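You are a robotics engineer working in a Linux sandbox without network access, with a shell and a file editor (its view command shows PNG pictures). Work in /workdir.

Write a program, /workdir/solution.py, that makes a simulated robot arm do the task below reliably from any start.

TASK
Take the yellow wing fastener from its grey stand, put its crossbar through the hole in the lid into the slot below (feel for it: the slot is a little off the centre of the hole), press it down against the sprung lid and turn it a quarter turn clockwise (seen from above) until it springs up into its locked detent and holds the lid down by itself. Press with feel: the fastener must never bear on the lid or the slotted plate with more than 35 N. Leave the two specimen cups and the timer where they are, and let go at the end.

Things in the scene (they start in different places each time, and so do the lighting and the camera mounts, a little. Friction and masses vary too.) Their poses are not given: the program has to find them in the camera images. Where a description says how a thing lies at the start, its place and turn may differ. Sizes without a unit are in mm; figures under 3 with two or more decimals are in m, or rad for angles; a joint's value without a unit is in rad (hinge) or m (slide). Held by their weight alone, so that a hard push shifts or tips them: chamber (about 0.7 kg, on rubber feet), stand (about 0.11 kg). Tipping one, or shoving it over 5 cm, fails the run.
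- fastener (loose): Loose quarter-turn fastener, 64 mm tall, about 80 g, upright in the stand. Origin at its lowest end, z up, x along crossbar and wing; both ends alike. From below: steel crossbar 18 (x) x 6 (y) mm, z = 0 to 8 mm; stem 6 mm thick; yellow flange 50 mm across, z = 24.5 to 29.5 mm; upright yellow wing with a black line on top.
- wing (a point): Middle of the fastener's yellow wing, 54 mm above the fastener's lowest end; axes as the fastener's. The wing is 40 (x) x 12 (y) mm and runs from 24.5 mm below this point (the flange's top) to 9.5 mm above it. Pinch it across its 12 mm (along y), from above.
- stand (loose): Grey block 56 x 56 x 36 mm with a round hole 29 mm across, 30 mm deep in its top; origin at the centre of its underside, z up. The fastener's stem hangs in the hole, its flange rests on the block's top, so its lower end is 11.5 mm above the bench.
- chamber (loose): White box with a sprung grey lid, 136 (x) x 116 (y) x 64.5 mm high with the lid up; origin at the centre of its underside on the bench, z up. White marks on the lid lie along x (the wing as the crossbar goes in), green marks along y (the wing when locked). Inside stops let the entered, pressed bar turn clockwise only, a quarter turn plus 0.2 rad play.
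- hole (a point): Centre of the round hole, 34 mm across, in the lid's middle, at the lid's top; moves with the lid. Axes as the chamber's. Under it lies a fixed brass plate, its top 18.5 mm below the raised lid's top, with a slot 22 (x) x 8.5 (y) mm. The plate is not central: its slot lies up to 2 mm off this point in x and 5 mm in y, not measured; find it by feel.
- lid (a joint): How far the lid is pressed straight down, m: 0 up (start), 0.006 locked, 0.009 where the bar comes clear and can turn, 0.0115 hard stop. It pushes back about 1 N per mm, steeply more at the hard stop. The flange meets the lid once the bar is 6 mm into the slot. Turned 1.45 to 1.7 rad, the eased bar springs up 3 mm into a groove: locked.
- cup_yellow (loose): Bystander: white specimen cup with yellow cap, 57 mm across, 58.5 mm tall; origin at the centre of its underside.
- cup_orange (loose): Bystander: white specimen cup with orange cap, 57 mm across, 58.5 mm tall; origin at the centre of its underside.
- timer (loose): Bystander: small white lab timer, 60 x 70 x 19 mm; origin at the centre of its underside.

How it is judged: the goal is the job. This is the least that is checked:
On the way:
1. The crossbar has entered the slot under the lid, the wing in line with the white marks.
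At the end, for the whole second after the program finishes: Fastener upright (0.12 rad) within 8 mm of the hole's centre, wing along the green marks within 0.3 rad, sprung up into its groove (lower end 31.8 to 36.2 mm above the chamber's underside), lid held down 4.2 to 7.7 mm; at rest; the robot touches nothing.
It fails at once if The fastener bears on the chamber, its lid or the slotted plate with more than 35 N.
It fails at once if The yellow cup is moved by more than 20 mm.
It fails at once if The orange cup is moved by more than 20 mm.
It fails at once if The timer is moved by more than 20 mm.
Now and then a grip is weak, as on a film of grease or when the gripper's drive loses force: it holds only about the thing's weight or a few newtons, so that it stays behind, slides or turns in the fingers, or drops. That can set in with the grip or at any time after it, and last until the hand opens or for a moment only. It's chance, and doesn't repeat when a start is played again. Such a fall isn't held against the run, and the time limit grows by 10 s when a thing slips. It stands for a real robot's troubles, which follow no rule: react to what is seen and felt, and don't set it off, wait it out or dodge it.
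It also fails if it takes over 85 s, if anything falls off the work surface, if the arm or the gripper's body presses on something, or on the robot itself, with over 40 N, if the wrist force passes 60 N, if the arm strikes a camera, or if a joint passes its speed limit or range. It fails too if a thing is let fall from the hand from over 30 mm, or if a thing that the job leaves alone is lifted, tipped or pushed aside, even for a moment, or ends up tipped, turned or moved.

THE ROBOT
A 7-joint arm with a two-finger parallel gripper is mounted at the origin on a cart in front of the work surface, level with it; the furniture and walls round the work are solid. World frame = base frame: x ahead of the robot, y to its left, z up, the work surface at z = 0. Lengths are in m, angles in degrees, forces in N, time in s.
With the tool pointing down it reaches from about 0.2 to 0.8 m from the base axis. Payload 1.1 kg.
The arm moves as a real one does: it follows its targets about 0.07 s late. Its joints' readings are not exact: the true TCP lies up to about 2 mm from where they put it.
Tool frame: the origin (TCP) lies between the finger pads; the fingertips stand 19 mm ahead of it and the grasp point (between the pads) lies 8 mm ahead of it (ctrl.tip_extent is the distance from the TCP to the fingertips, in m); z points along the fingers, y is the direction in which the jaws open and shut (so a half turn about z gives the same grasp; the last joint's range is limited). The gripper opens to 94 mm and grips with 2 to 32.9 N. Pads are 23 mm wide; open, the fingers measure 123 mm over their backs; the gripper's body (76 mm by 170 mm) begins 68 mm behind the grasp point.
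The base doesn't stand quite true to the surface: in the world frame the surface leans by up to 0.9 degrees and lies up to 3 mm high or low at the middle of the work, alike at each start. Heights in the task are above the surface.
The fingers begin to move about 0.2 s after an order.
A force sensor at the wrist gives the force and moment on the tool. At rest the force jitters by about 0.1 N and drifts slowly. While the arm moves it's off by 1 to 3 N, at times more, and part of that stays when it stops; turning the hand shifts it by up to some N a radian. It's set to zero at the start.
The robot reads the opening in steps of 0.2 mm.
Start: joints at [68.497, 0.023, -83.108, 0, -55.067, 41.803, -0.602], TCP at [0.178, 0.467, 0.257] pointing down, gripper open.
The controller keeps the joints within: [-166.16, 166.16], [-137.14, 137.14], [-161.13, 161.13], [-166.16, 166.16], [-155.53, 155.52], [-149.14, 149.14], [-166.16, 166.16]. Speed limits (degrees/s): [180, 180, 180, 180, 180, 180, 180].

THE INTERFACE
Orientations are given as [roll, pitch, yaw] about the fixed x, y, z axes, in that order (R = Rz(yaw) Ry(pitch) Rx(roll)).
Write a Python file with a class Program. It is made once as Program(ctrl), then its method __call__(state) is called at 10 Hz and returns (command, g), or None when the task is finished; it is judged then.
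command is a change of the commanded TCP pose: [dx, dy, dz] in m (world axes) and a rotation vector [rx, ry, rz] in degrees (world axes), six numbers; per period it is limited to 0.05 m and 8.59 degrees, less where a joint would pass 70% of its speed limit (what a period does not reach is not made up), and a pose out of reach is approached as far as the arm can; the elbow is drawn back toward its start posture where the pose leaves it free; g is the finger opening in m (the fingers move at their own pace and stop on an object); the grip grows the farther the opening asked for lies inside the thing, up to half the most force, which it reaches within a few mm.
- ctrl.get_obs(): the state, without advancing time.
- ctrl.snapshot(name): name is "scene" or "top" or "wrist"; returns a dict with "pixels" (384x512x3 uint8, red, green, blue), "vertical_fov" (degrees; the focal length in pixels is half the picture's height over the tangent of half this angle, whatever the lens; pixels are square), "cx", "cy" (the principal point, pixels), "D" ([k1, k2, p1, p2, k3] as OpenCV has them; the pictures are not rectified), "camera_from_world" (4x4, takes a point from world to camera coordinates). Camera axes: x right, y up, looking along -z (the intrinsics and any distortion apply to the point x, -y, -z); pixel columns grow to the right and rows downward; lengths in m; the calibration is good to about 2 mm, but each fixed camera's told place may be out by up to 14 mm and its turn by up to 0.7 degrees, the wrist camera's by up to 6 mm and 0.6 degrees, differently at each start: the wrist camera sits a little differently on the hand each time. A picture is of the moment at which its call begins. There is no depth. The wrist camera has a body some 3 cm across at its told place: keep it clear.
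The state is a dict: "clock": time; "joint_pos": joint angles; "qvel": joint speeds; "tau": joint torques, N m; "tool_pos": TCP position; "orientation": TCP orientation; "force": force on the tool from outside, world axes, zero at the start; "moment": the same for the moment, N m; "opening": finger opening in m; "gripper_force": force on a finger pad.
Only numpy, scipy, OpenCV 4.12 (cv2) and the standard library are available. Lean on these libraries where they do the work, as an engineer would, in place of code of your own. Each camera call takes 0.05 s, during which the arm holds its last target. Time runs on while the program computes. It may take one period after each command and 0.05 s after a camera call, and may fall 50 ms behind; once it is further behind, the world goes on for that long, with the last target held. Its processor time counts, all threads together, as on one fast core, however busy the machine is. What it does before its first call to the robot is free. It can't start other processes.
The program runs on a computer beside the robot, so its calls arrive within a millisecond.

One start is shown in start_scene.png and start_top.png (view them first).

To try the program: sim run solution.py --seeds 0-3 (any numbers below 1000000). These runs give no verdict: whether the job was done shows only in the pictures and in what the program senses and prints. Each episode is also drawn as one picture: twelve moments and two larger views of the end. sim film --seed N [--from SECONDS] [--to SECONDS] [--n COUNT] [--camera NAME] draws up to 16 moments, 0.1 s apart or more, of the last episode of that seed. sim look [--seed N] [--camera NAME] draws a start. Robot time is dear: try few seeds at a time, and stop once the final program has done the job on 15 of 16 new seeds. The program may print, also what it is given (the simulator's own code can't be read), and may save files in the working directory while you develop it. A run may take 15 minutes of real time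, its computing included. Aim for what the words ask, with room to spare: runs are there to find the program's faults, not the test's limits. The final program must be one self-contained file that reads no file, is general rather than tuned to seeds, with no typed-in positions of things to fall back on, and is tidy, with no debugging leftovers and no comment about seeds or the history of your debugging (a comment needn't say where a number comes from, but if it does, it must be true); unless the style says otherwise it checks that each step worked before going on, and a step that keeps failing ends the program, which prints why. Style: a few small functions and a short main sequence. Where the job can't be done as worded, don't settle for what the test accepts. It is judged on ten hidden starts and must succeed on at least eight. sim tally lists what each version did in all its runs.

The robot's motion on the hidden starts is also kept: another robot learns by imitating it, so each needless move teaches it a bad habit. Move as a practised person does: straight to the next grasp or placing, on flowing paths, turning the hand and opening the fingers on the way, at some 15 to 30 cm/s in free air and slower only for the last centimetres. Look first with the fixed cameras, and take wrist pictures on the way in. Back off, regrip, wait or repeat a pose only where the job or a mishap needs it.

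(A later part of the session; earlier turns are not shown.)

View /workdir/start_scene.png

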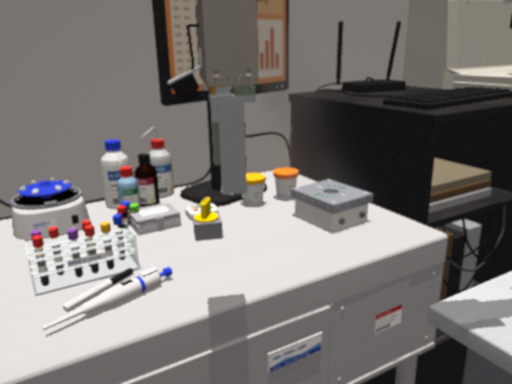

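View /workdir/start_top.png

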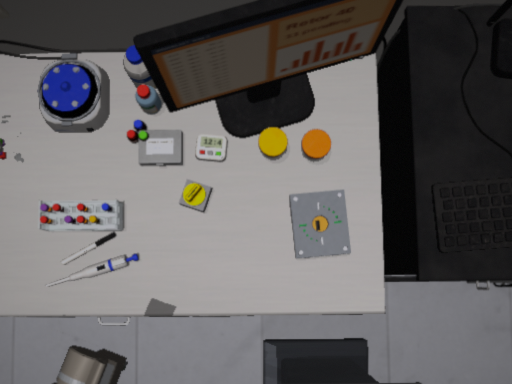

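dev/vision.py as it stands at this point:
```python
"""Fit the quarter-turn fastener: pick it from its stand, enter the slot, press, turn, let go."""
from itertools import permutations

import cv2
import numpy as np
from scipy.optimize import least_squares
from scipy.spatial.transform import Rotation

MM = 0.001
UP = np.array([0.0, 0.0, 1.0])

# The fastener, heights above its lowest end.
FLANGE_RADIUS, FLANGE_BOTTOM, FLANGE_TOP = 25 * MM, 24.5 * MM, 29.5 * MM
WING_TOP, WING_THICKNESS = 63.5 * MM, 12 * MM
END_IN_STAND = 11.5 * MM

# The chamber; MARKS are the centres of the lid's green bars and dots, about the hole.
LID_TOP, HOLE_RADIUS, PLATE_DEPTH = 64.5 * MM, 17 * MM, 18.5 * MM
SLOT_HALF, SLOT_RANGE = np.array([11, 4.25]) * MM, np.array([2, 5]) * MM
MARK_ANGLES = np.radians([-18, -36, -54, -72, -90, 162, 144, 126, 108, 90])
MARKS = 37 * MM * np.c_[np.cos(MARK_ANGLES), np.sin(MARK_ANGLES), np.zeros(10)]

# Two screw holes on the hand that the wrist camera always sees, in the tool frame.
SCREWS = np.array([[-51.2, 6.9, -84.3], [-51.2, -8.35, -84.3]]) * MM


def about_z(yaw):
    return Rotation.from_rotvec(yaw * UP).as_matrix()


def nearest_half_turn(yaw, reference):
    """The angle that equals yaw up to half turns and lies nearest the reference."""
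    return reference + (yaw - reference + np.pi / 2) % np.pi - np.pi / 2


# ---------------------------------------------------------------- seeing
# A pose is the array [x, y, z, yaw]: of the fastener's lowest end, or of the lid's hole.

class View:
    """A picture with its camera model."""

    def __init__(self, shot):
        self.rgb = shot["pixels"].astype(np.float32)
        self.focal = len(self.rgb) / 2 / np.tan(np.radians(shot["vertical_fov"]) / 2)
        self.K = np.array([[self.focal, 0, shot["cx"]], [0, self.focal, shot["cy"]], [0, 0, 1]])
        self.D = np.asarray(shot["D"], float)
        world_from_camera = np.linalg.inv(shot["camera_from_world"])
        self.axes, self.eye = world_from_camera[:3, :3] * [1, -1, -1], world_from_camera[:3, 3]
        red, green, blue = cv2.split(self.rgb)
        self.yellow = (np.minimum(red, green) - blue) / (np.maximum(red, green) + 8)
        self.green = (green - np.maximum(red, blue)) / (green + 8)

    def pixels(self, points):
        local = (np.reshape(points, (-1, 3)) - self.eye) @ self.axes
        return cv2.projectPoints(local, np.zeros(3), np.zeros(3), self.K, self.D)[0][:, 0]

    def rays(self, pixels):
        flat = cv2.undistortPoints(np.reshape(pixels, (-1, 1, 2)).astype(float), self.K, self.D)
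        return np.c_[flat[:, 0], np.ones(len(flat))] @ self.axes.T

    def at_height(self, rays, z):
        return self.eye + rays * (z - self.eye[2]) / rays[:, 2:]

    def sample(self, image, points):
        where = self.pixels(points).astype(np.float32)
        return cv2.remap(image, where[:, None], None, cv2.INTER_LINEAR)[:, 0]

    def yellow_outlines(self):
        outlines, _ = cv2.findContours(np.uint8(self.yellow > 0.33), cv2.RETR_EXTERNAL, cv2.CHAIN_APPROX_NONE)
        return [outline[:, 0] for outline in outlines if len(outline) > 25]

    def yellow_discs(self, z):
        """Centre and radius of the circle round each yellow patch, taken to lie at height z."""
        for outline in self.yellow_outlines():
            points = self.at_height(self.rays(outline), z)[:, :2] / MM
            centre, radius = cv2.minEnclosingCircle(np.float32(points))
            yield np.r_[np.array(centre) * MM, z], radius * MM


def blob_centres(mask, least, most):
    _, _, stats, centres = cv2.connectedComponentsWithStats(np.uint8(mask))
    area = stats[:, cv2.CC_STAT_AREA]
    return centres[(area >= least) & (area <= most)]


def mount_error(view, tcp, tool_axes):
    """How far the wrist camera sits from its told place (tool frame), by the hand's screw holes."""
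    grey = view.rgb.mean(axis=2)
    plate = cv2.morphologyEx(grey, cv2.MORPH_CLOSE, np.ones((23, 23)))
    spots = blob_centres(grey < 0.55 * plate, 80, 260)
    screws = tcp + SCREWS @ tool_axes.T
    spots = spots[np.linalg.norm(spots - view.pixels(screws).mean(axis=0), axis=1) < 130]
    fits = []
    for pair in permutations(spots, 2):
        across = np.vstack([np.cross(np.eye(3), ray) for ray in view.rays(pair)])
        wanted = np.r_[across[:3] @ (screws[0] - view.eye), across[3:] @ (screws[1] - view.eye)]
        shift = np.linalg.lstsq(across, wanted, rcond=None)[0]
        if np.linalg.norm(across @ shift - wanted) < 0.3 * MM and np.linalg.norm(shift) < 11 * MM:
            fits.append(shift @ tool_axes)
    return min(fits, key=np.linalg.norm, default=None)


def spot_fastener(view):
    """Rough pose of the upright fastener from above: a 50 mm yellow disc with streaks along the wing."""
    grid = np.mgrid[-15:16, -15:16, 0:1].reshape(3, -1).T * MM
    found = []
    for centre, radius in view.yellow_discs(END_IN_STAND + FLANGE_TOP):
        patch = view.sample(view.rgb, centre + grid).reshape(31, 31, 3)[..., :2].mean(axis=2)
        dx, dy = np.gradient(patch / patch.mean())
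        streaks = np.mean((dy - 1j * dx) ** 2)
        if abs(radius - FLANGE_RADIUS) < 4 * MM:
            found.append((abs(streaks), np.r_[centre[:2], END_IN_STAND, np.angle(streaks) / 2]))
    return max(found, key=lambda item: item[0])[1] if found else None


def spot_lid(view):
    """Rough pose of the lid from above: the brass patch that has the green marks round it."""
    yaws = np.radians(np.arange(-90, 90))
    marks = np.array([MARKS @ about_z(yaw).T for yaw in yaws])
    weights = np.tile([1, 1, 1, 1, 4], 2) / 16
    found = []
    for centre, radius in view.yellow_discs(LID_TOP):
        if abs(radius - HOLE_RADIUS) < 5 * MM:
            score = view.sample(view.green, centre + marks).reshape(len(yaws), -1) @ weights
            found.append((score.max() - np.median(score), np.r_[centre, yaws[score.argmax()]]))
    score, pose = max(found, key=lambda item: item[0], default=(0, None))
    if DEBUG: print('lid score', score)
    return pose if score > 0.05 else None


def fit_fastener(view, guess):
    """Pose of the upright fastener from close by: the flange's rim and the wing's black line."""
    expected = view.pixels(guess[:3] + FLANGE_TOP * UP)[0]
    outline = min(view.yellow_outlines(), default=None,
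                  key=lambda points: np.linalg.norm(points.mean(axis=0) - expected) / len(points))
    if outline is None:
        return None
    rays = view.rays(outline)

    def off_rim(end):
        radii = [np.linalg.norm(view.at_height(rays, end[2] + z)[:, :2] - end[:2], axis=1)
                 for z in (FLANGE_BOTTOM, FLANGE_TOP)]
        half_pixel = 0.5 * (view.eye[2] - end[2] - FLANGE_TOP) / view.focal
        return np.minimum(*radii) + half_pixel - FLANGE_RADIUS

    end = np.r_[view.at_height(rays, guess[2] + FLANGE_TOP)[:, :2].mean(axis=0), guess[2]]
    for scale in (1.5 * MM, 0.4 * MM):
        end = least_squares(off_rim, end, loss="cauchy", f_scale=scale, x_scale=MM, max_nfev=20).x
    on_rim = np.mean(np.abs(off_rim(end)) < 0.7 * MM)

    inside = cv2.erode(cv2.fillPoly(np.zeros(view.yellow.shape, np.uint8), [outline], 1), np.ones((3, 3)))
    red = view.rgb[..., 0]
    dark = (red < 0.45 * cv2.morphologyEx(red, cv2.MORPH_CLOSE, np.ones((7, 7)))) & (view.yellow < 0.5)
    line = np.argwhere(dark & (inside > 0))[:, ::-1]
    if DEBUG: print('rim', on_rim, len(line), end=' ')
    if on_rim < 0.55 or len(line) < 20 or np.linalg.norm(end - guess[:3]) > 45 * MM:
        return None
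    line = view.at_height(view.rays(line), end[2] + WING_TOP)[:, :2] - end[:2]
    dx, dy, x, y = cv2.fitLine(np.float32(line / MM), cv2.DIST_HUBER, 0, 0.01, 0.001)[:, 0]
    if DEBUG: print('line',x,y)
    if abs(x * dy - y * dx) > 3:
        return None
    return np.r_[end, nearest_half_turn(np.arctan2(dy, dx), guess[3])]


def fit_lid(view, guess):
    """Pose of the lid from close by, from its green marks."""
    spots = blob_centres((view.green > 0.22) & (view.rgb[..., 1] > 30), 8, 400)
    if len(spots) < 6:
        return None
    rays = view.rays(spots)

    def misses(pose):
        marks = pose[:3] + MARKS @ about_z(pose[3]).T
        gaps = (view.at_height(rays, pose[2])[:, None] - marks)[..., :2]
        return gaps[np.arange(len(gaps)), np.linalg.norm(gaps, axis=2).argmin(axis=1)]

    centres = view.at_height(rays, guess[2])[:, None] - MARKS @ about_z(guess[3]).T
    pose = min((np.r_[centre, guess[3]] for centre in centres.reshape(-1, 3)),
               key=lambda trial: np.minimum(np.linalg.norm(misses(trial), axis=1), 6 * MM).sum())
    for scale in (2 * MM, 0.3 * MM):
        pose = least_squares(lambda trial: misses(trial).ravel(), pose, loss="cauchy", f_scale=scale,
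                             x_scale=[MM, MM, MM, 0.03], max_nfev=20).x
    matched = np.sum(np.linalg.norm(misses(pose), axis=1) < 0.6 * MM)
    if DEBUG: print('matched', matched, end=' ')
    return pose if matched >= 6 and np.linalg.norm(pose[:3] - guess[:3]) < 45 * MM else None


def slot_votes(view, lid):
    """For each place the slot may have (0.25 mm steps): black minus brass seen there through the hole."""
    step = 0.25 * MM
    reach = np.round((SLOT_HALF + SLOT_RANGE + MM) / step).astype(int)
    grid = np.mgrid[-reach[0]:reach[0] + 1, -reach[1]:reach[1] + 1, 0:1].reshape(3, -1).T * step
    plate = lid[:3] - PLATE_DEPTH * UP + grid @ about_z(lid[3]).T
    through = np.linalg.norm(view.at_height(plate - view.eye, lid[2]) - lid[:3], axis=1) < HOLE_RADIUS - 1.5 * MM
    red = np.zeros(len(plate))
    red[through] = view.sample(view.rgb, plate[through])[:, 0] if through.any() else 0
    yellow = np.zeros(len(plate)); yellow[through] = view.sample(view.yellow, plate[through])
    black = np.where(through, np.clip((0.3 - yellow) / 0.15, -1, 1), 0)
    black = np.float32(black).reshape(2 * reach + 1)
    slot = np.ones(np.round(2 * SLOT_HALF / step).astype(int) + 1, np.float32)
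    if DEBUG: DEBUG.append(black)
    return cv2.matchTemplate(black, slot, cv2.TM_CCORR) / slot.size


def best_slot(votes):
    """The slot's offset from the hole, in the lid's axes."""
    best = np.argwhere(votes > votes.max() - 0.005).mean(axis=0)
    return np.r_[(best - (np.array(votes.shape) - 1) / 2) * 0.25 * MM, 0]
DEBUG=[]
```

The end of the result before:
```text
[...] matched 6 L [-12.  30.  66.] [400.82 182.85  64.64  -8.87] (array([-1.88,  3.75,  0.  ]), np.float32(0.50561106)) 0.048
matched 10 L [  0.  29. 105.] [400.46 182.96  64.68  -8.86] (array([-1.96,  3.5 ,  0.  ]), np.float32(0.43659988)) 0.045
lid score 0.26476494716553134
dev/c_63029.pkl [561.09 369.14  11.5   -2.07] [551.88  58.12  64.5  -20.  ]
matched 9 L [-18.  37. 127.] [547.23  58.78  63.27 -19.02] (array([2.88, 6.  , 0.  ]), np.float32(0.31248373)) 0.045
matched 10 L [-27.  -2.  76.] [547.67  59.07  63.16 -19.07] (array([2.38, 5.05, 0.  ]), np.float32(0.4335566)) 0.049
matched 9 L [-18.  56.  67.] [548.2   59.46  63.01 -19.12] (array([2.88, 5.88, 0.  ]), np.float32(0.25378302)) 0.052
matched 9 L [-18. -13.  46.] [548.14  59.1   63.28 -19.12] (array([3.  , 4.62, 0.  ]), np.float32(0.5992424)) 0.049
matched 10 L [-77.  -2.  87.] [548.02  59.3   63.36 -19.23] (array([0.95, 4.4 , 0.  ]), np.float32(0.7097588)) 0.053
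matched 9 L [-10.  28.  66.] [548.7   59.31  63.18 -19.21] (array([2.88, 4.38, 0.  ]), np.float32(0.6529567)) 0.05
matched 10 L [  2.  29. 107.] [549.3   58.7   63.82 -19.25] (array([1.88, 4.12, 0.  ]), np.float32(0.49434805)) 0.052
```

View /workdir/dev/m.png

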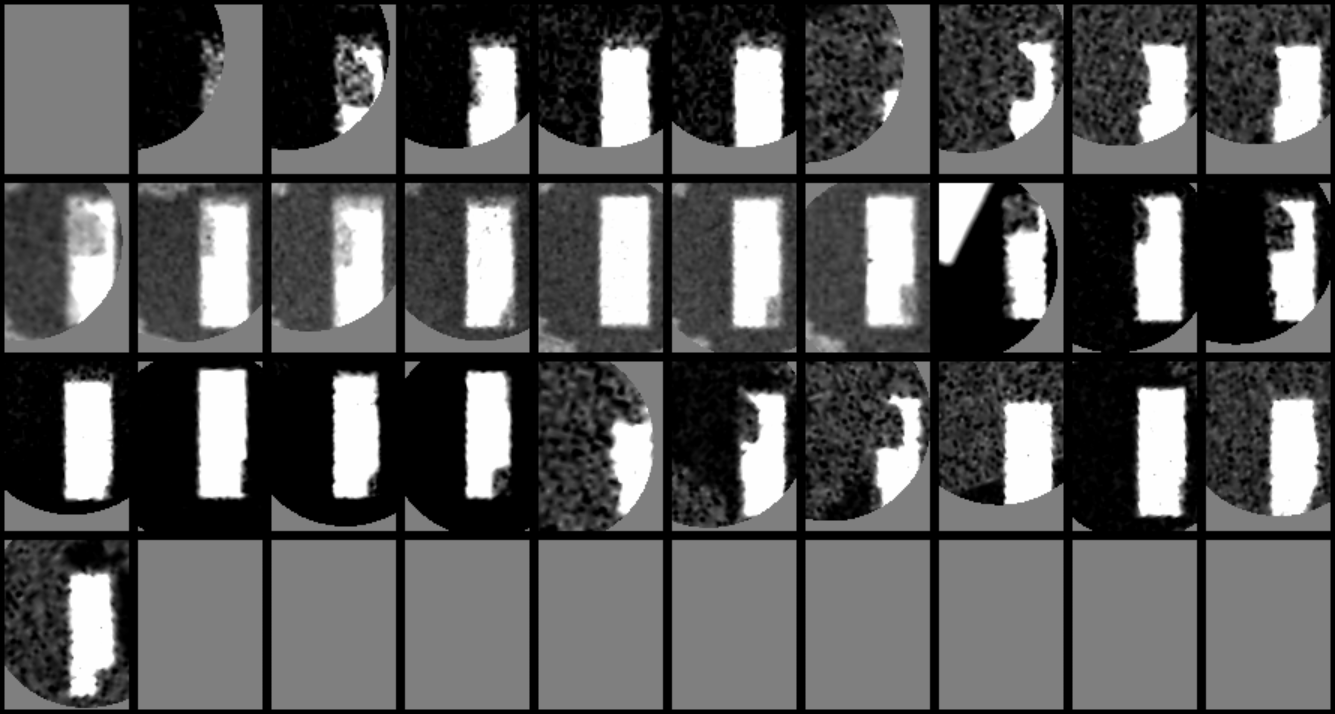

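```bash
cd /workdir; cat > dev/tv2.py <<'E'
import sys,pickle,glob,time; sys.path.insert(0,'dev')
from vision import *
from scipy.optimize import minimize
np.set_printoptions(precision=2,suppress=True,linewidth=160)
ims=[]
for i in range(12):
    d=pickle.load(open(f'dev/s_{i}.pkl','rb')); v=View(d['top']); L=spot_lid(v)
    # centroid refinement of the marks
    g=np.mgrid[-5:5.1:.5,-5:5.1:.5,0:1].reshape(3,-1).T*MM
    gb=np.mgrid[-5:5.1:.5,-11:11.1:.5,0:1].reshape(3,-1).T*MM
    L0=L.copy()
    for it in range(3):
      e=[]
      for k in (4,9):
        P=L[:3]+(MARKS[k]+gb)@about_z(L[3]).T
        w=v.sample(v.green,P); w=np.clip(w-.3*w.max(),0,None); e.append(w@P/w.sum())
      L=np.r_[(e[0]+e[1])/2,np.arctan2(*(e[1]-e[0])[1::-1])-np.pi/2]
    G=np.mgrid[-20:20.1:.25,-20:20.1:.25,0:1].reshape(3,-1).T*MM
    P=L[:3]-(PLATE_DEPTH+.002)*UP+G@about_z(L[3]).T
    rgb=v.sample(v.rgb,P); red=rgb[:,0]
    thr=np.linalg.norm(v.at_height(P-v.eye,L[2])-L[:3],axis=1)<.0165
    out=[]
    for img in (np.log(red+10),red,):
        im=np.where(thr,img,np.median(img[thr])).reshape(161,161).astype(np.float32)
        c=cv2.blur(im,(33,85)); k=np.unravel_index(c.argmin(),c.shape); out.append((np.array(k)-80)/4)
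    lo=red[thr].min(); w=np.clip(lo+.35*(np.percentile(red[thr],70)-lo)-red,0,None)*thr; out.append((w@G/w.sum())[:2]*1000)
    print(i,(L-L0)[:2]*1000,np.degrees(L[3]).round(1),*out)
    im=np.uint8(rgb.reshape(161,161,3)[...,::-1]).copy(); im=cv2.resize(im,None,fx=2,fy=2)
    o=out[0]*8+161; cv2.rectangle(im,(int(o[1]-34),int(o[0]-88)),(int(o[1]+34),int(o[0]+88)),(255,0,0)); ims.append(im)
cv2.imwrite('dev/m.png',np.vstack([np.hstack(ims[i:i+4]) for i in range(0,12,4)]))
E
python3 dev/tv2.py
```

View /workdir/dev/m.png

```text
0 [ 0.94 -0.15] -19.8 [0.75 4.5 ] [0.75 4.5 ] [1.34 4.35]
1 [0.46 0.42] -16.5 [-0.25  5.25] [-0.25  5.25] [-0.09  4.85]
2 [ 0.41 -0.73] 18.0 [-1.25  4.  ] [-1.25  4.  ] [-0.74  3.85]
3 [ 0.2  -0.01] 3.3 [-2.25  3.5 ] [-2.25  3.5 ] [-1.29  2.93]
4 [ 0.16 -0.11] -17.4 [0.25 3.75] [0.25 3.75] [0.3  3.48]
5 [ 0.13 -0.32] -9.1 [-2.25  3.75] [-2.25  3.75] [-2.31  3.53]
6 [ 1.15 -0.82] -4.7 [2.75 4.  ] [2.75 4.  ] [2.86 3.85]
7 [ 0.31 -0.62] -10.6 [-1.    4.25] [-1.    4.25] [-0.54  3.95]
8 [ 0.48 -0.42] 11.3 [1.5 4. ] [1.5 4. ] [1.5  3.91]
9 [ 0.73 -0.6 ] 10.9 [2.   4.75] [2.   4.75] [1.87 4.48]
10 [ 0.4  -0.88] -14.3 [-0.25  3.5 ] [-0.25  3.5 ] [-0.02  3.33]
11 [ 0.84 -0.4 ] -18.8 [-1.25  5.  ] [-1.  5.] [-1.4   4.56]
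```

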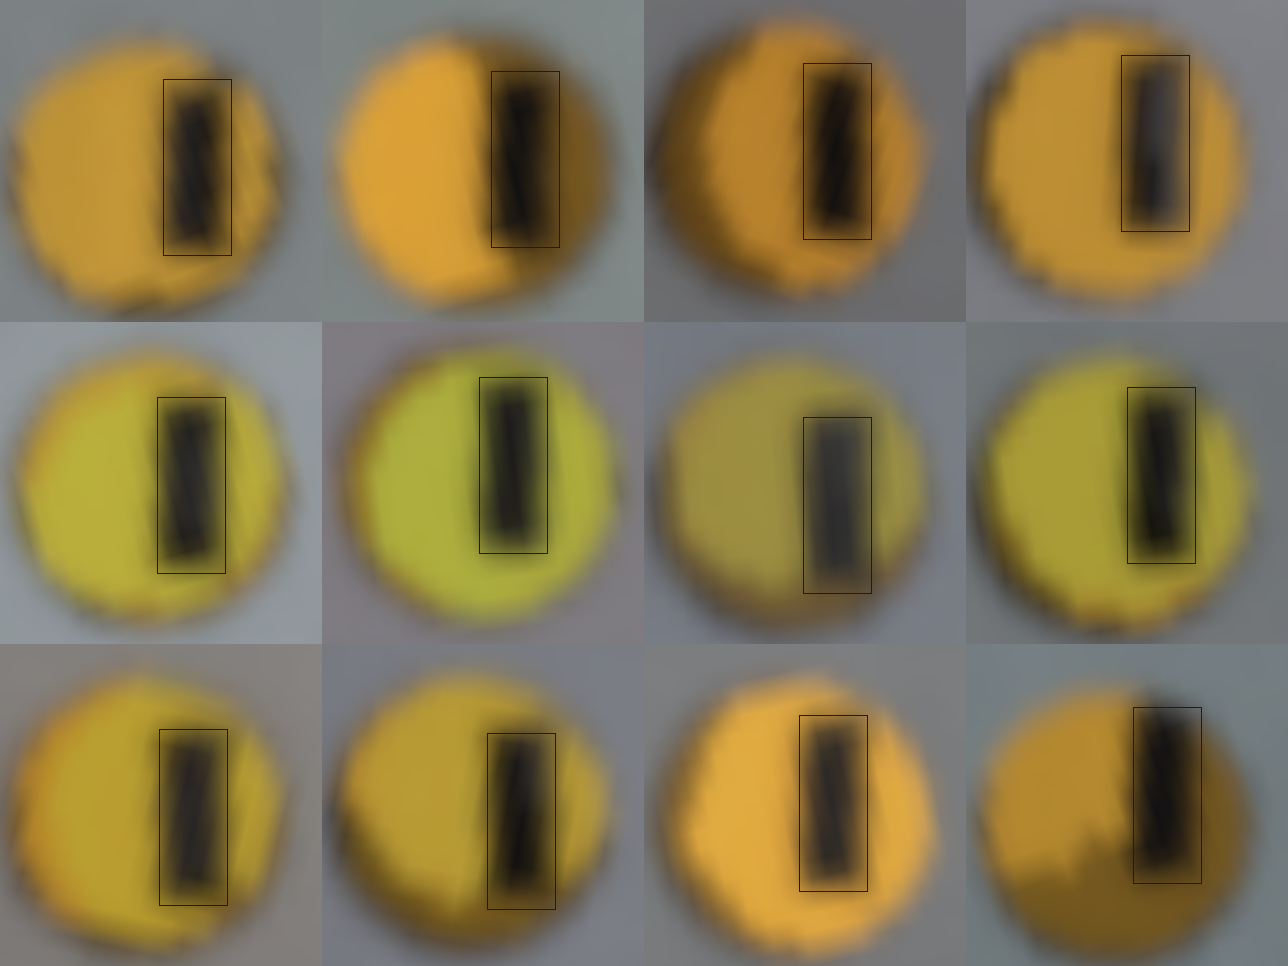

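```bash
cd /workdir; python3 - <<'E'
import re
s=open('dev/vision.py').read()
s=s[:s.index('def slot_votes')]
s=re.sub(r' *if DEBUG.*\n','',s)
s=s.replace('''    return pose if score > 0.05 else None
''','''    if score < 0.08:
        return None
    for _ in range(3):  # centre on the two green bars
        bars = [pose[:3] + (bar + patch_grid(5, 11)) @ about_z(pose[3]).T for bar in MARKS[[4, 9]]]
        greens = [view.sample(view.green, bar) for bar in bars]
        right, left = [np.average(bar, 0, np.maximum(green - 0.3 * green.max(), 1e-9))
                       for bar, green in zip(bars, greens)]
        pose = np.r_[(left + right) / 2, np.arctan2(right[0] - left[0], left[1] - right[1])]
    return pose


def spot_slot(view, lid):
    """Where to start feeling for the slot: the middle of the dark patch in the hole, in the lid's axes."""
    offsets = patch_grid(20, 20)
    plate = lid[:3] - (PLATE_DEPTH + 2 * MM) * UP + offsets @ about_z(lid[3]).T
    through = np.linalg.norm(view.at_height(plate - view.eye, lid[2]) - lid[:3], axis=1) < HOLE_RADIUS - 0.5 * MM
    red = view.sample(view.rgb, plate[through])[:, 0]
    darkness = np.maximum(0.65 * red.min() + 0.35 * np.percentile(red, 70) - red, 1e-9)
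    return np.clip(np.average(offsets[through], 0, darkness), -SLOT_RANGE, SLOT_RANGE)
''')
s=s.replace('''def blob_centres''','''def patch_grid(half_x, half_y):
    """Points 0.5 mm apart on a level patch round the origin, its half sizes given in mm."""
    return np.mgrid[-half_x:half_x + 0.1:0.5, -half_y:half_y + 0.1:0.5, 0:1].reshape(3, -1).T * MM


def blob_centres''')
s=s.replace("SLOT_HALF, SLOT_RANGE = np.array([11, 4.25]) * MM, np.array([2, 5]) * MM","SLOT_RANGE = np.array([2, 5, 0]) * MM")
s=s.replace("half_pixel = 0.5 *","inset = 0.9 *").replace("+ half_pixel","+ inset")
s+='''
# ---------------------------------------------------------------- moving
TICK = 0.1
GRIP_HEIGHT = FLANGE_TOP + 3 * MM
OPEN, SHUT = 0.042, 0.0

def ease(t, start, duration):
    return (1 - np.cos(np.pi * np.clip((t - start) / duration, 0, 1))) / 2


class Program:
    def __init__(self, ctrl):
        self.ctrl = ctrl
        self.script = self.main()
        self.mount = None

    def __call__(self, state):
        self.state = state
        return next(self.script, None)

    def step(self, pose):
        change = pose - self.target
        self.target = np.array(pose)
        return np.r_[change[:3], 0, 0, np.degrees(change[3])], self.fingers

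    def wrist_view(self):
        state = self.ctrl.get_obs()
        view = View(self.ctrl.snapshot("wrist"))
        axes = Rotation.from_euler("xyz", state["orientation"], degrees=True).as_matrix()
        if self.mount is None:
            self.mount = mount_error(view, state["tool_pos"], axes)
        view.eye = view.eye + axes @ self.mount
        return view

    def travel(self, thing, fit, hand_pose, clear, looks, hover):
        start, looks = self.target.copy(), list(looks)
        goal = hand_pose(thing)
        far = np.linalg.norm(goal[:2] - start[:2])
        rise = clear - start[2]
        across_from = 0.35 if rise > 0 else 0
        across = max(0.5 + far / 0.24, 0.8)
        down_from = across_from + across - 0.35
        for t in np.arange(TICK, down_from + 0.7 + TICK, TICK):
            if looks and np.linalg.norm(self.state["tool_pos"][:2] - goal[:2]) < looks[0]:
                looks.pop(0)
                seen = fit(self.wrist_view(), thing)
                print('look', self.state['clock'], None if seen is None else (seen * [1e3,1e3,1e3,57.3]).round(2))
                thing = thing if seen is None else seen
            goal += 0.45 * (hand_pose(thing) - goal)
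            pose = start + (goal - start) * ease(t, across_from, across)
            pose[2] = (start[2] + rise * ease(t, 0, 0.7 if rise > 0 else across)
                       + (goal[2] + hover - clear) * ease(t, down_from, 0.7))
            yield self.step(pose)
        return thing

    def main(self):
        self.target = np.r_[self.state["tool_pos"], np.radians(self.state["orientation"][2])]
        self.fingers = OPEN
        top = View(self.ctrl.snapshot("top"))
        rough, lid = spot_fastener(top), spot_lid(top)
        slot = spot_slot(top, lid)
        print(rough * 1000, lid * 1000, slot * 1000)
        reach = GRIP_HEIGHT + self.ctrl.tip_extent
        grasp = lambda f: np.r_[f[:2], f[2] + reach, nearest_half_turn(f[3], 0) - np.pi]
        f = yield from self.travel(rough, fit_fastener, grasp, 0.125, [0.13, 0.06], 0)
        self.fingers = SHUT
        for _ in range(6):
            yield self.step(self.target)
        lid[:2] += f[:2] - rough[:2]
        over = lambda l: np.r_[l[:3] + about_z(l[3]) @ slot + (reach - PLATE_DEPTH) * UP, l[3] - np.pi]
        lid = yield from self.travel(lid, fit_lid, over, 0.137, [0.11, 0.075], 5 * MM)
        for _ in range(3):
            yield self.step(self.target)
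        print('plate z', over(lid))
        zero = self.state["force"].copy()
        while self.state["force"][2] - zero[2] < 16 and self.target[2] > over(lid)[2] - 0.022:
            v = 0.5 * MM
            yield self.step(self.target - [0, 0, v, 0])
        for _ in range(3):
            yield self.step(self.target)
        if self.target[2] < over(lid)[2] - 0.012:
            for _ in range(4):
                yield self.step(self.target + [0, 0, .3*MM, 0])
            p = self.target.copy()
            for t in range(1, 19):
                if np.linalg.norm(self.state["force"] - zero) > 25: break
                yield self.step(p - [0, 0, 0, np.pi / 2 * ease(t, 0, 18)])
            for _ in range(3):
                yield self.step(self.target)
            for _ in range(14):
                if self.state["force"][2] - zero[2] < 1: break
                yield self.step(self.target + [0, 0, .5*MM, 0])
        self.fingers = OPEN
        for _ in range(5):
            yield self.step(self.target)
        for _ in range(8):
            yield self.step(self.target + [0, 0, 8*MM, 0])
'''
open('dev/v1.py','w').write(s)
E
cat > dev/logger.py <<'E'


import pickle as _pk, time as _tm
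_Base = Program
class _Ctrl:
    def __init__(s, c): s.c=c; s.tip_extent=c.tip_extent; s.shots=[]
    def get_obs(s): return s.c.get_obs()
    def snapshot(s, n):
        st=s.c.get_obs(); r=s.c.snapshot(n); s.shots.append((n,st,r)); return r
class Program(_Base):
    def __init__(s, ctrl):
        s._c=_Ctrl(ctrl); _Base.__init__(s, s._c); s._log=[]
    def __call__(s, st):
        r=None
        try:
            r=_Base.__call__(s, st)
            s._log.append((st, np.array(s.target), s.fingers))
        finally:
            if r is None:
                s._c.snapshot('top'); s._c.snapshot('scene'); s._c.snapshot('wrist')
                name='/workdir/dev/r_%d.pkl'%(s._c.shots[0][2]['pixels'].sum()%100000)
                _pk.dump((s._log,s._c.shots),open(name,'wb')); print(name)
        return r
E
cat > dev/show.py <<'E'
import pickle,sys,numpy as np
np.set_printoptions(precision=2,suppress=True,linewidth=200,floatmode='fixed')
log,shots=pickle.load(open(sys.argv[1],'rb')); a=float(sys.argv[2]); b=float(sys.argv[3]) if len(sys.argv)>3 else 999
for st,t,g in log:
    if a<=st['clock']<=b: print('%5.2f'%st['clock'],t[:3]*1000,'%.1f'%np.degrees(t[3]),st['tool_pos']*1000,'%.1f'%(st['orientation'][2]%360-360),'F',st['force'],'M',st['moment'],'%.1f %.1f'%(st['opening']*1000,st['gripper_force']))
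E
cat dev/v1.py dev/logger.py > dev/run.py; sim run dev/run.py --seeds 0; python3 dev/show.py $(ls -t dev/r_*|head -1) 2
```

```text
seed 0: ran (18.3 s)
  peaks (forces smoothed over 0.04 s; joint_speed as a share of its limit): {'wrist_N': 16.55, 'joint_speed': 0.44}
  printed:
    [561.09094238 369.13812256  11.5        -36.06949002] [ 552.81868937   57.97808764   64.5        -346.3451864 ] [1.33547003 4.35225943 0.        ]
    look 1.45 [552.04 371.53   8.19  -0.98]
    look 1.8 [552.23 371.51   8.3   -1.29]
    look 4.75 [548.41  59.68  62.59 -19.01]
    look 5.0 [548.44  59.55  63.11 -19.07]
    plate z [ 0.55112825  0.06322533  0.09611407 -3.47448526]
    /workdir/dev/r_63029.pkl
seed 0 drawn, picture: /workdir/pics/film_20_0.png
1 run
 2.05 [548.16 372.54 113.84] -180.5 [533.65 376.99 132.41] -177.6 F [ 2.66 -0.43  0.45] M [-0.02 -0.04  0.02] 42.0 0.0
 2.15 [551.92 371.59  99.31] -181.2 [544.05 374.11 123.10] -179.6 F [ 0.58  0.02 -0.39] M [-0.01 -0.05  0.01] 42.0 0.0
 2.25 [552.29 371.49  84.65] -181.3 [550.09 372.10 109.76] -180.8 F [ 1.20 -1.23  0.52] M [-0.05 -0.02  0.01] 42.0 0.0
 2.35 [552.26 371.50  71.68] -181.3 [555.23 373.22  97.92] -181.3 F [ 1.56 -0.82 -0.53] M [-0.02 -0.07  0.02] 42.0 0.0
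 2.45 [552.25 371.51  62.81] -181.3 [554.88 372.95  83.49] -181.3 F [ 0.72 -0.04 -0.45] M [-0.02 -0.03  0.01] 42.0 0.0
 2.55 [552.24 371.51  59.80] -181.3 [553.39 371.93  70.13] -181.3 F [ 0.65 -1.00 -0.42] M [-0.03 -0.01  0.01] 42.0 0.0
 2.65 [552.24 371.51  59.80] -181.3 [552.59 371.43  62.21] -181.3 F [ 1.23 -1.05 -0.60] M [-0.03 -0.02  0.01] 42.0 0.0
 2.75 [552.24 371.51  59.80] -181.3 [552.68 371.48  60.46] -181.3 F [ 0.75 -0.84 -0.63] M [-0.03 -0.03  0.02] 42.0 0.0
 2.85 [552.24 371.51  59.80] -181.3 [552.84 371.59  60.50] -181.3 F [ 0.80 -1.09 -0.16] M [-0.03 -0.03  0.01] 42.0 0.0
 2.95 [552.24 371.51  59.80] -181.3 [552.89 371.62  60.45] -181.3 F [ 0.88 -0.95 -0.35] M [-0.03 -0.02  0.02] 29.3 0.0
 3.05 [552.24 371.51  59.80] -181.3 [552.97 371.64  60.54] -181.3 F [ 0.43 -1.85  1.44] M [-0.15  0.09 -0.01] 11.9 16.4
 3.15 [552.24 371.51  59.80] -181.3 [553.01 371.71  60.53] -181.3 F [ 1.09 -0.71  1.07] M [-0.04  0.01 -0.00] 11.9 16.4
 3.25 [552.24 371.51  63.63] -181.3 [553.01 371.72  60.51] -181.3 F [ 1.07 -0.82  1.13] M [-0.04 -0.00  0.01] 11.9 16.4
 3.35 [552.24 371.51  74.34] -181.3 [553.01 371.71  60.53] -181.3 F [ 1.04 -0.78  1.20] M [-0.04  0.00  0.01] 11.9 16.4
 3.45 [552.24 371.51  89.81] -181.3 [550.87 370.31  60.98] -181.3 F [ 0.46 -0.86 -1.54] M [-0.01 -0.03 -0.00] 11.9 16.4
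 3.55 [552.23 370.91 106.99] -181.3 [548.39 368.65  70.88] -181.3 F [ 0.84 -2.01 -3.51] M [-0.03  0.01  0.01] 11.9 16.4
 3.65 [552.14 366.16 122.47] -181.6 [550.76 370.22  91.47] -181.3 F [ 0.10 -0.93 -2.18] M [-0.00 -0.03  0.01] 11.9 16.4
 3.75 [551.97 356.81 133.18] -182.2 [551.78 370.78 112.36] -181.3 F [ 0.66  0.01 -1.32] M [ 0.06 -0.01  0.01] 11.9 16.4
 3.85 [551.73 343.14 137.00] -183.0 [551.63 365.82 128.11] -181.7 F [ 1.38 -0.87 -1.22] M [0.00 0.02 0.01] 11.9 16.4
 3.95 [551.41 325.58 137.00] -184.1 [553.97 355.89 140.52] -182.4 F [ 1.31  0.41 -0.74] M [ 0.04 -0.07  0.01] 11.9 16.4
 4.05 [551.03 304.68 137.00] -185.3 [553.65 339.64 142.76] -183.3 F [ 1.34 -0.57 -0.52] M [ 0.02 -0.05  0.00] 11.9 16.4
 4.15 [550.61 281.09 137.00] -186.7 [552.13 319.52 140.53] -184.5 F [ 1.24 -1.89 -1.95] M [-0.01 -0.01  0.00] 11.9 16.4
 4.25 [550.14 255.53 137.00] -188.3 [551.60 297.48 140.04] -185.8 F [ 1.13 -2.08 -0.35] M [-0.02 -0.04  0.02] 11.9 16.4
 4.35 [549.66 228.79 137.00] -189.9 [551.26 273.22 140.25] -187.3 F [ 1.07 -1.93 -2.62] M [-0.02 -0.01  0.02] 11.9 16.4
 4.45 [549.17 201.72 137.00] -191.5 [550.83 247.22 140.39] -188.8 F [ 1.69 -0.14 -2.49] M [-0.03 -0.02  0.01] 11.9 16.4
 4.55 [548.69 175.14 137.00] -193.1 [550.34 220.34 140.46] -190.5 F [ 2.16  0.46 -2.56] M [-0.02 -0.02  0.02] 11.9 16.4
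 4.65 [548.24 149.88 137.00] -194.7 [549.87 193.34 140.50] -192.1 F [ 1.73 -1.41 -1.83] M [-0.04 -0.02  0.00] 11.9 16.4
 4.75 [549.40 126.51 137.00] -195.8 [549.41 167.13 140.53] -193.7 F [ 0.13 -2.75 -0.39] M [-0.04 -0.03  0.01] 11.9 16.4
 4.90 [550.10 106.03 137.00] -196.8 [549.88 141.59 140.32] -195.1 F [ 1.61 -0.71 -0.73] M [ 0.09 -0.03  0.01] 11.9 16.4
 5.00 [550.53  88.99 136.94] -197.7 [550.45 120.61 139.60] -196.1 F [ 1.82 -2.24 -1.33] M [-0.04 -0.00  0.02] 11.9 16.4
 5.15 [550.78  75.99 134.52] -198.4 [551.27  99.92 139.23] -197.1 F [-1.01 -1.11 -2.45] M [ 0.04 -0.01  0.01] 11.9 16.4
 5.25 [550.92  67.41 129.05] -198.9 [551.38  85.13 137.87] -197.9 F [ 0.87 -3.33 -0.55] M [-0.06 -0.01  0.02] 11.9 16.4
 5.35 [551.00  63.49 121.59] -199.1 [551.03  72.84 134.09] -198.6 F [ 1.12 -1.46 -0.47] M [-0.06 -0.04  0.01] 11.9 16.4
 5.45 [551.06  63.24 113.63] -199.1 [549.78  65.41 128.84] -199.0 F [ 0.18 -1.97 -0.95] M [-0.07  0.02  0.01] 11.9 16.4
 5.55 [551.09  63.23 106.75] -199.1 [550.98  62.98 123.39] -199.2 F [ 0.91 -1.18  0.13] M [-0.05 -0.02 -0.00] 11.9 16.4
 5.65 [551.11  63.23 102.30] -199.1 [551.41  63.01 115.13] -199.1 F [ 0.21 -1.21 -0.68] M [-0.03 -0.01  0.02] 11.9 16.4
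 5.75 [551.12  63.23 101.11] -199.1 [550.94  62.95 107.21] -199.1 F [ 1.07 -1.79 -0.96] M [-0.04 -0.02  0.00] 11.9 16.4
 5.85 [551.12  63.23 101.11] -199.1 [550.74  62.93 102.80] -199.1 F [ 0.91 -1.22 -1.77] M [-0.03 -0.02  0.02] 11.9 16.4
 5.95 [551.12  63.23 101.11] -199.1 [551.07  62.97 101.94] -199.1 F [ 1.29 -1.33 -1.24] M [-0.02 -0.03  0.01] 11.9 16.4
 6.05 [551.12  63.23 101.11] -199.1 [551.19  62.98 101.96] -199.1 F [ 0.92 -1.29 -1.20] M [-0.03 -0.02  0.02] 11.9 16.4
 6.15 [551.12  63.23 100.61] -199.1 [551.24  62.99 101.96] -199.1 F [ 1.04 -1.24 -1.36] M [-0.03 -0.03  0.02] 11.9 16.4
 6.25 [551.12  63.23 100.11] -199.1 [551.34  63.00 101.98] -199.1 F [ 0.84 -1.27 -1.31] M [-0.03 -0.02  0.02] 11.9 16.4
 6.35 [551.12  63.23  99.61] -199.1 [551.66  63.03 101.93] -199.1 F [ 1.06 -1.18 -0.86] M [-0.03 -0.05  0.02] 11.9 16.4
 6.45 [551.12  63.23  99.11] -199.1 [551.85  63.04 101.25] -199.1 F [ 0.93 -1.13 -1.31] M [-0.02 -0.02  0.02] 11.9 16.4
 6.55 [551.12  63.23  98.61] -199.1 [551.56  63.01 100.31] -199.1 F [ 0.46 -1.64 -1.36] M [-0.03 -0.02  0.01] 11.9 16.4
 6.65 [551.12  63.23  98.11] -199.1 [551.25  62.97  99.54] -199.1 F [ 0.96 -1.26 -1.31] M [-0.03 -0.02  0.01] 11.9 16.4
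 6.75 [551.12  63.23  97.61] -199.1 [551.31  62.99  99.10] -199.1 F [ 0.92 -1.05 -1.08] M [-0.03 -0.02  0.01] 11.9 16.4
 6.85 [551.12  63.23  97.11] -199.1 [551.35  63.00  98.67] -199.1 F [ 1.00 -1.11 -1.12] M [-0.03 -0.03  0.02] 11.9 16.4
 6.95 [551.12  63.23  96.61] -199.1 [551.36  63.00  98.20] -199.1 F [ 0.59 -0.97 -1.02] M [-0.03 -0.00  0.01] 11.9 16.4
 7.05 [551.12  63.23  96.11] -199.1 [551.36  63.01  97.70] -199.1 F [ 0.68 -1.31 -1.14] M [-0.02 -0.01  0.01] 11.9 16.4
 7.15 [551.12  63.23  95.61] -199.1 [551.34  62.99  97.19] -199.1 F [ 0.66 -0.88 -0.98] M [-0.03 -0.01  0.01] 11.9 16.4
 7.25 [551.12  63.23  95.11] -199.1 [551.38  63.00  96.72] -199.1 F [ 0.68 -0.91 -1.53] M [-0.03 -0.02  0.01] 11.9 16.4
 7.35 [551.12  63.23  94.61] -199.1 [551.36  62.99  96.20] -199.1 F [ 1.03 -1.08 -1.09] M [-0.03 -0.02  0.02] 11.9 16.4
 7.45 [551.12  63.23  94.11] -199.1 [551.37  62.99  95.73] -199.1 F [ 0.89 -1.13 -1.33] M [-0.03 -0.03  0.02] 11.9 16.4
 7.55 [551.12  63.23  93.61] -199.1 [551.35  62.99  95.21] -199.1 F [ 1.17 -1.08 -1.30] M [-0.03 -0.02  0.02] 11.9 16.4
 7.65 [551.12  63.23  93.11] -199.1 [551.37  63.00  94.72] -199.1 F [ 0.99 -1.22 -1.36] M [-0.02 -0.03  0.02] 11.9 16.4
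 7.75 [551.12  63.23  92.61] -199.1 [551.36  63.00  94.22] -199.1 F [ 0.97 -0.95 -1.41] M [-0.02 -0.04  0.02] 11.9 16.4
 7.85 [551.12  63.23  92.11] -199.1 [551.37  63.00  93.72] -199.1 F [ 1.29 -1.03 -1.28] M [-0.04 -0.03  0.02] 11.9 16.4
 7.95 [551.12  63.23  91.61] -199.1 [551.36  62.99  93.20] -199.1 F [ 1.16 -0.98 -1.26] M [-0.03 -0.03  0.01] 11.9 16.4
 8.05 [551.12  63.23  91.11] -199.1 [551.37  63.00  92.71] -199.1 F [ 1.18 -0.86 -1.45] M [-0.03 -0.03  0.01] 11.9 16.4
 8.15 [551.12  63.23  90.61] -199.1 [551.33  63.37  92.21] -199.1 F [ 0.85 -1.26 -1.23] M [-0.04 -0.03  0.01] 11.9 16.4
 8.25 [551.12  63.23  90.11] -199.1 [551.27  63.83  91.71] -199.1 F [ 1.01 -1.41 -1.04] M [-0.04 -0.02  0.02] 11.9 16.4
 8.35 [551.12  63.23  89.61] -199.1 [551.23  63.88  91.19] -199.0 F [ 0.64 -1.67 -0.70] M [-0.06 -0.01  0.01] 11.9 16.4
 8.45 [551.12  63.23  89.11] -199.1 [551.24  63.86  90.70] -199.0 F [ 0.61 -1.35 -0.79] M [-0.04 -0.01  0.01] 11.9 16.4
 8.55 [551.12  63.23  88.61] -199.1 [551.28  63.89  90.33] -199.0 F [ 0.66 -1.37 -0.36] M [-0.05  0.02  0.02] 11.9 16.4
 8.65 [551.12  63.23  88.11] -199.1 [551.28  63.90  89.92] -199.0 F [ 0.53 -1.84 -0.10] M [-0.08  0.06  0.01] 11.9 16.4
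 8.75 [551.12  63.23  87.61] -199.1 [551.30  63.88  89.47] -199.0 F [ 0.59 -1.34  0.52] M [-0.09  0.08  0.01] 11.9 16.4
 8.85 [551.12  63.23  87.11] -199.1 [551.31  63.89  88.99] -199.0 F [ 0.16 -1.26  0.79] M [-0.10  0.10  0.00] 11.9 16.4
 8.95 [551.12  63.23  86.61] -199.1 [551.32  63.88  88.51] -199.0 F [-0.32 -1.52  1.38] M [-0.12  0.13  0.00] 11.9 16.4
 9.05 [551.12  63.23  86.11] -199.1 [551.30  63.89  88.01] -199.0 F [-0.36 -1.73  1.92] M [-0.12  0.17  0.00] 11.9 16.4
 9.15 [551.12  63.23  85.61] -199.1 [551.36  63.88  87.53] -199.0 F [-0.14 -1.59  2.46] M [-0.15  0.18 -0.00] 11.9 16.4
 9.25 [551.12  63.23  85.11] -199.1 [551.34  63.89  87.04] -199.0 F [-0.39 -1.55  3.07] M [-0.16  0.19 -0.01] 11.9 16.4
 9.35 [551.12  63.23  84.61] -199.1 [551.36  63.89  86.55] -199.0 F [-0.19 -1.47  3.46] M [-0.13  0.23  0.01] 11.9 16.4
 9.45 [551.12  63.23  84.11] -199.1 [551.35  63.89  86.04] -199.0 F [-0.54 -1.37  3.95] M [-0.15  0.26 -0.01] 11.9 16.4
 9.55 [551.12  63.23  83.61] -199.1 [551.40  63.89  85.56] -199.0 F [-0.39 -1.50  4.19] M [-0.18  0.26 -0.00] 11.9 16.4
 9.65 [551.12  63.23  83.11] -199.1 [551.41  63.90  85.08] -199.0 F [-0.53 -1.87  4.92] M [-0.19  0.28 -0.00] 11.9 16.4
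 9.75 [551.12  63.23  82.61] -199.1 [551.42  63.89  84.57] -199.0 F [-0.81 -1.87  5.24] M [-0.19  0.30 -0.00] 11.9 16.4
 9.85 [551.12  63.23  82.11] -199.1 [551.41  63.89  84.12] -199.0 F [-0.73 -1.60  5.97] M [-0.18  0.33 -0.00] 11.9 16.4
 9.95 [551.12  63.23  81.61] -199.1 [551.42  63.90  83.73] -199.0 F [-0.93 -1.58  6.27] M [-0.20  0.33 -0.00] 11.9 16.4
10.05 [551.12  63.23  81.11] -199.1 [551.52  63.92  83.36] -199.0 F [-1.15 -1.70  6.55] M [-0.24  0.35 -0.01] 11.9 16.4
10.15 [551.12  63.23  80.61] -199.1 [551.56  63.90  82.98] -199.1 F [-0.97 -1.52  6.98] M [-0.26  0.37 -0.01] 11.9 16.4
10.25 [551.12  63.23  80.11] -199.1 [551.57  63.89  82.58] -199.0 F [-1.40 -1.78  7.56] M [-0.28  0.39 -0.01] 11.9 16.5
10.35 [551.12  63.23  79.61] -199.1 [551.61  63.89  82.18] -199.0 F [-1.14 -2.15  7.77] M [-0.30  0.41 -0.01] 11.9 16.5
10.45 [551.12  63.23  79.11] -199.1 [551.65  63.89  81.80] -199.1 F [-1.31 -1.68  8.12] M [-0.30  0.43 -0.01] 11.9 16.5
10.55 [551.12  63.23  78.61] -199.1 [551.68  63.90  81.42] -199.0 F [-1.26 -1.81  8.71] M [-0.32  0.45 -0.01] 11.9 16.5
10.65 [551.12  63.23  78.11] -199.1 [551.70  63.90  81.02] -199.0 F [-1.27 -2.01  9.26] M [-0.34  0.47 -0.01] 11.9 16.5
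10.75 [551.12  63.23  77.61] -199.1 [551.72  63.91  80.63] -199.0 F [-1.68 -2.05  9.68] M [-0.35  0.50 -0.01] 11.9 16.5
10.85 [551.12  63.23  77.11] -199.1 [551.75  63.90  80.22] -199.0 F [-1.79 -2.05  9.87] M [-0.38  0.52 -0.01] 11.9 16.5
10.95 [551.12  63.23  76.61] -199.1 [551.78  63.92  79.84] -199.0 F [-1.64 -2.02 10.24] M [-0.37  0.53 -0.02] 11.9 16.5
11.05 [551.12  63.23  76.11] -199.1 [551.80  63.91  79.45] -199.0 F [-1.60 -1.92 10.59] M [-0.39  0.55 -0.01] 11.9 16.5
11.15 [551.12  63.23  75.61] -199.1 [551.82  63.91  79.04] -199.0 F [-2.23 -2.07 10.73] M [-0.40  0.59 -0.01] 11.9 16.5
11.25 [551.12  63.23  75.11] -199.1 [551.84  63.92  78.97] -199.0 F [-2.86 -2.01 13.37] M [-0.39  0.72 -0.00] 11.9 16.5
11.35 [551.12  63.23  75.11] -199.1 [551.83  63.91  78.91] -199.0 F [-3.55 -1.94 15.11] M [-0.38  0.82  0.00] 11.9 16.5
11.45 [551.12  63.23  75.11] -199.1 [551.86  63.91  78.93] -199.0 F [-3.82 -1.87 15.78] M [-0.38  0.87 -0.01] 11.9 16.5
11.55 [551.12  63.23  75.11] -199.1 [551.86  63.93  78.93] -199.0 F [-3.62 -1.81 15.84] M [-0.39  0.88 -0.01] 11.9 16.5
11.65 [551.12  63.23  75.41] -199.1 [551.84  63.93  78.91] -199.0 F [-3.77 -1.82 15.84] M [-0.39  0.87 -0.00] 11.9 16.5
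11.75 [551.12  63.23  75.71] -199.1 [551.85  63.93  78.93] -199.0 F [-3.71 -2.02 15.81] M [-0.39  0.86  0.00] 11.9 16.5
11.85 [551.12  63.23  76.01] -199.1 [551.85  63.92  78.92] -199.0 F [-3.80 -1.95 15.82] M [-0.38  0.87 -0.02] 11.9 16.5
11.95 [551.12  63.23  76.31] -199.1 [551.85  63.92  78.92] -199.0 F [-3.71 -1.95 15.65] M [-0.40  0.87 -0.00] 11.9 16.5
12.05 [551.12  63.23  76.31] -199.8 [551.84  63.93  78.90] -199.0 F [-3.84 -1.91 15.75] M [-0.39  0.87 -0.00] 11.9 16.5
12.15 [551.12  63.23  76.31] -201.8 [551.94  63.93  78.92] -199.2 F [-2.12 -2.22 14.88] M [-0.43  0.65  0.03] 11.9 16.5
12.25 [551.12  63.23  76.31] -205.1 [552.30  63.91  78.95] -200.4 F [-1.49 -2.29 13.49] M [-0.58  0.48  0.05] 11.9 16.5
12.35 [551.12  63.23  76.31] -209.6 [552.70  63.83  78.96] -202.9 F [-0.36 -2.10 12.44] M [-0.54  0.36  0.06] 11.9 16.5
12.45 [551.12  63.23  76.31] -215.1 [553.09  63.70  79.01] -206.6 F [-1.02 -3.18 12.18] M [-0.64  0.23  0.07] 11.9 16.5
12.55 [551.12  63.23  76.31] -221.6 [553.30  63.58  79.02] -211.5 F [ 0.19 -2.92 11.90] M [-0.71  0.18  0.08] 12.1 16.5
12.65 [551.12  63.23  76.31] -228.7 [553.40  63.52  79.04] -217.4 F [ 0.52 -3.82 11.48] M [-0.75  0.16  0.08] 12.1 16.5
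12.75 [551.12  63.23  76.31] -236.3 [553.45  63.46  79.03] -224.0 F [-0.71 -4.69 12.22] M [-0.78  0.18  0.09] 12.1 16.5
12.85 [551.12  63.23  76.31] -244.1 [553.49  63.41  79.06] -231.3 F [-0.41 -4.67 11.96] M [-0.83  0.19  0.09] 12.1 16.5
12.95 [551.12  63.23  76.31] -251.9 [553.51  63.35  79.06] -238.9 F [ 0.23 -5.86 12.86] M [-0.86  0.18  0.09] 12.1 16.5
13.05 [551.12  63.23  76.31] -259.5 [553.51  63.29  79.08] -246.7 F [ 0.29 -5.76 12.85] M [-0.89  0.20  0.10] 12.1 16.5
13.15 [551.12  63.23  76.31] -266.6 [553.53  63.27  79.09] -254.4 F [ 0.72 -5.88 12.86] M [-0.91  0.23  0.09] 11.9 16.5
13.25 [551.12  63.23  76.31] -273.0 [553.54  63.23  79.11] -261.8 F [-0.33 -5.34 13.32] M [-0.94  0.27  0.10] 11.9 16.5
13.35 [551.12  63.23  76.31] -278.5 [553.54  63.19  79.11] -268.7 F [ 0.26 -5.75 14.41] M [-0.97  0.31  0.10] 11.9 16.5
13.45 [551.12  63.23  76.31] -283.0 [553.54  63.19  79.10] -274.7 F [-0.91 -4.52 15.15] M [-0.92  0.33  0.10] 11.9 16.5
13.55 [551.12  63.23  76.31] -286.4 [553.55  63.19  79.11] -279.9 F [-0.89 -4.68 13.60] M [-0.86  0.31  0.09] 11.9 16.5
13.65 [551.12  63.23  76.31] -288.4 [553.50  63.20  79.09] -283.9 F [-1.66 -5.32 12.69] M [-0.74  0.43  0.10] 11.9 16.5
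13.75 [551.12  63.23  76.31] -289.1 [553.43  63.24  79.06] -286.8 F [-1.65 -3.89 13.34] M [-0.57  0.53  0.10] 12.1 16.5
13.85 [551.12  63.23  76.31] -289.1 [553.40  63.26  79.07] -288.3 F [-2.66 -3.52 13.73] M [-0.45  0.68  0.12] 12.1 16.5
13.95 [551.12  63.23  76.31] -289.1 [553.38  63.27  79.06] -288.7 F [-3.17 -3.14 13.77] M [-0.41  0.73  0.13] 12.1 16.5
14.05 [551.12  63.23  76.31] -289.1 [553.37  63.27  79.04] -288.8 F [-3.06 -3.02 13.69] M [-0.41  0.74  0.13] 12.1 16.5
14.15 [551.12  63.23  76.81] -289.1 [553.37  63.28  79.05] -288.8 F [-2.99 -2.99 13.75] M [-0.42  0.74  0.13] 12.1 16.5
14.25 [551.12  63.23  77.31] -289.1 [553.36  63.26  79.05] -288.8 F [-2.97 -3.10 13.80] M [-0.43  0.74  0.14] 12.1 16.5
14.35 [551.12  63.23  77.81] -289.1 [553.37  63.27  79.06] -288.8 F [-2.94 -3.17 13.78] M [-0.41  0.74  0.12] 12.1 16.5
14.45 [551.12  63.23  78.31] -289.1 [553.39  63.26  79.06] -288.8 F [-3.02 -3.15 13.73] M [-0.42  0.75  0.13] 12.1 16.5
14.55 [551.12  63.23  78.81] -289.1 [553.37  63.27  79.05] -288.8 F [-3.00 -3.10 13.74] M [-0.42  0.74  0.12] 12.1 16.5
14.65 [551.12  63.23  79.31] -289.1 [553.38  63.27  79.06] -288.8 F [-2.97 -3.14 13.69] M [-0.44  0.75  0.13] 12.1 16.5
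14.75 [551.12  63.23  79.81] -289.1 [553.35  63.27  79.06] -288.8 F [-2.32 -3.15 13.36] M [-0.40  0.60  0.13] 12.1 16.5
14.85 [551.12  63.23  80.31] -289.1 [553.33  63.25  79.06] -288.8 F [-1.67 -3.14 12.92] M [-0.41  0.48  0.12] 12.1 16.5
14.95 [551.12  63.23  80.81] -289.1 [553.32  63.26  79.06] -288.8 F [-1.54 -3.06 12.84] M [-0.40  0.45  0.12] 12.1 16.5
15.05 [551.12  63.23  81.31] -289.1 [553.31  63.25  79.08] -288.8 F [-0.72 -3.09 12.64] M [-0.40  0.30  0.12] 11.9 16.5
15.15 [551.12  63.23  81.81] -289.1 [553.28  63.25  79.10] -288.8 F [-0.32 -2.94 12.31] M [-0.38  0.17  0.11] 11.9 16.5
15.25 [551.12  63.23  82.31] -289.1 [553.23  63.25  79.09] -288.8 F [ 0.43 -2.89 12.26] M [-0.38  0.07  0.10] 11.9 16.5
15.35 [551.12  63.23  82.81] -289.1 [553.23  63.23  79.13] -288.8 F [ 0.83 -3.04 12.20] M [-0.37 -0.03  0.07] 11.9 16.4
15.45 [551.12  63.23  83.31] -289.1 [553.19  63.23  79.12] -288.8 F [ 1.25 -2.71 12.44] M [-0.35 -0.09  0.07] 11.9 16.4
15.55 [551.12  63.23  83.31] -289.1 [553.16  63.22  79.14] -288.8 F [ 1.62 -3.07 11.95] M [-0.36 -0.21  0.08] 11.9 16.4
15.65 [551.12  63.23  83.31] -289.1 [553.13  63.22  79.14] -288.8 F [ 1.83 -3.15 12.20] M [-0.35 -0.23  0.06] 11.9 16.4
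15.75 [551.12  63.23  83.31] -289.1 [553.13  63.23  79.15] -288.8 F [ 1.93 -2.96 12.08] M [-0.35 -0.25  0.06] 11.9 16.4
15.85 [551.12  63.23  83.31] -289.1 [553.08  63.16  79.03] -288.9 F [ 4.33 -4.24  6.31] M [-0.41 -0.82  0.05] 24.6 3.3
15.95 [551.12  63.23  83.31] -289.1 [552.97  63.23  79.06] -288.9 F [ 2.36 -2.91  7.44] M [-0.24 -0.53  0.02] 39.2 3.7
16.05 [551.12  63.23  91.31] -289.1 [553.03  63.15  79.02] -288.9 F [ 4.08 -4.30  5.85] M [-0.41 -0.75  0.04] 41.6 2.8
16.15 [551.12  63.23  99.31] -289.1 [552.46  63.21  79.55] -288.9 F [ 2.82 -2.30  2.28] M [-0.09 -0.45  0.01] 42.0 1.5
16.25 [551.12  63.23 107.31] -289.1 [547.21  62.66  85.10] -288.9 F [-1.01 -3.05 -0.50] M [-0.07  0.08  0.02] 42.0 0.0
16.35 [551.12  63.23 115.31] -289.1 [548.61  62.81  96.32] -289.0 F [-0.58 -3.20 -0.10] M [-0.06  0.02  0.03] 42.0 0.0
16.45 [551.12  63.23 123.31] -289.1 [550.45  63.00 107.98] -289.0 F [-1.35 -2.96  0.06] M [-0.06 -0.01  0.01] 42.0 0.0
16.55 [551.12  63.23 131.31] -289.1 [551.09  63.06 117.80] -289.0 F [-0.88 -2.01 -0.31] M [-0.05 -0.00  0.01] 42.0 0.0
16.65 [551.12  63.23 139.31] -289.1 [551.23  63.08 126.53] -289.0 F [-0.65 -2.29 -0.04] M [-0.06  0.00  0.02] 42.0 0.0
16.75 [551.12  63.23 147.31] -289.1 [551.29  63.07 134.89] -289.0 F [-0.86 -2.09  0.00] M [-0.07  0.02  0.02] 42.0 0.0
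16.85 [551.12  63.23 147.31] -289.1 [551.28  63.62 143.06] -289.0 F [-0.17 -2.55  0.38] M [-0.05  0.02  0.02] 42.0 0.0
```

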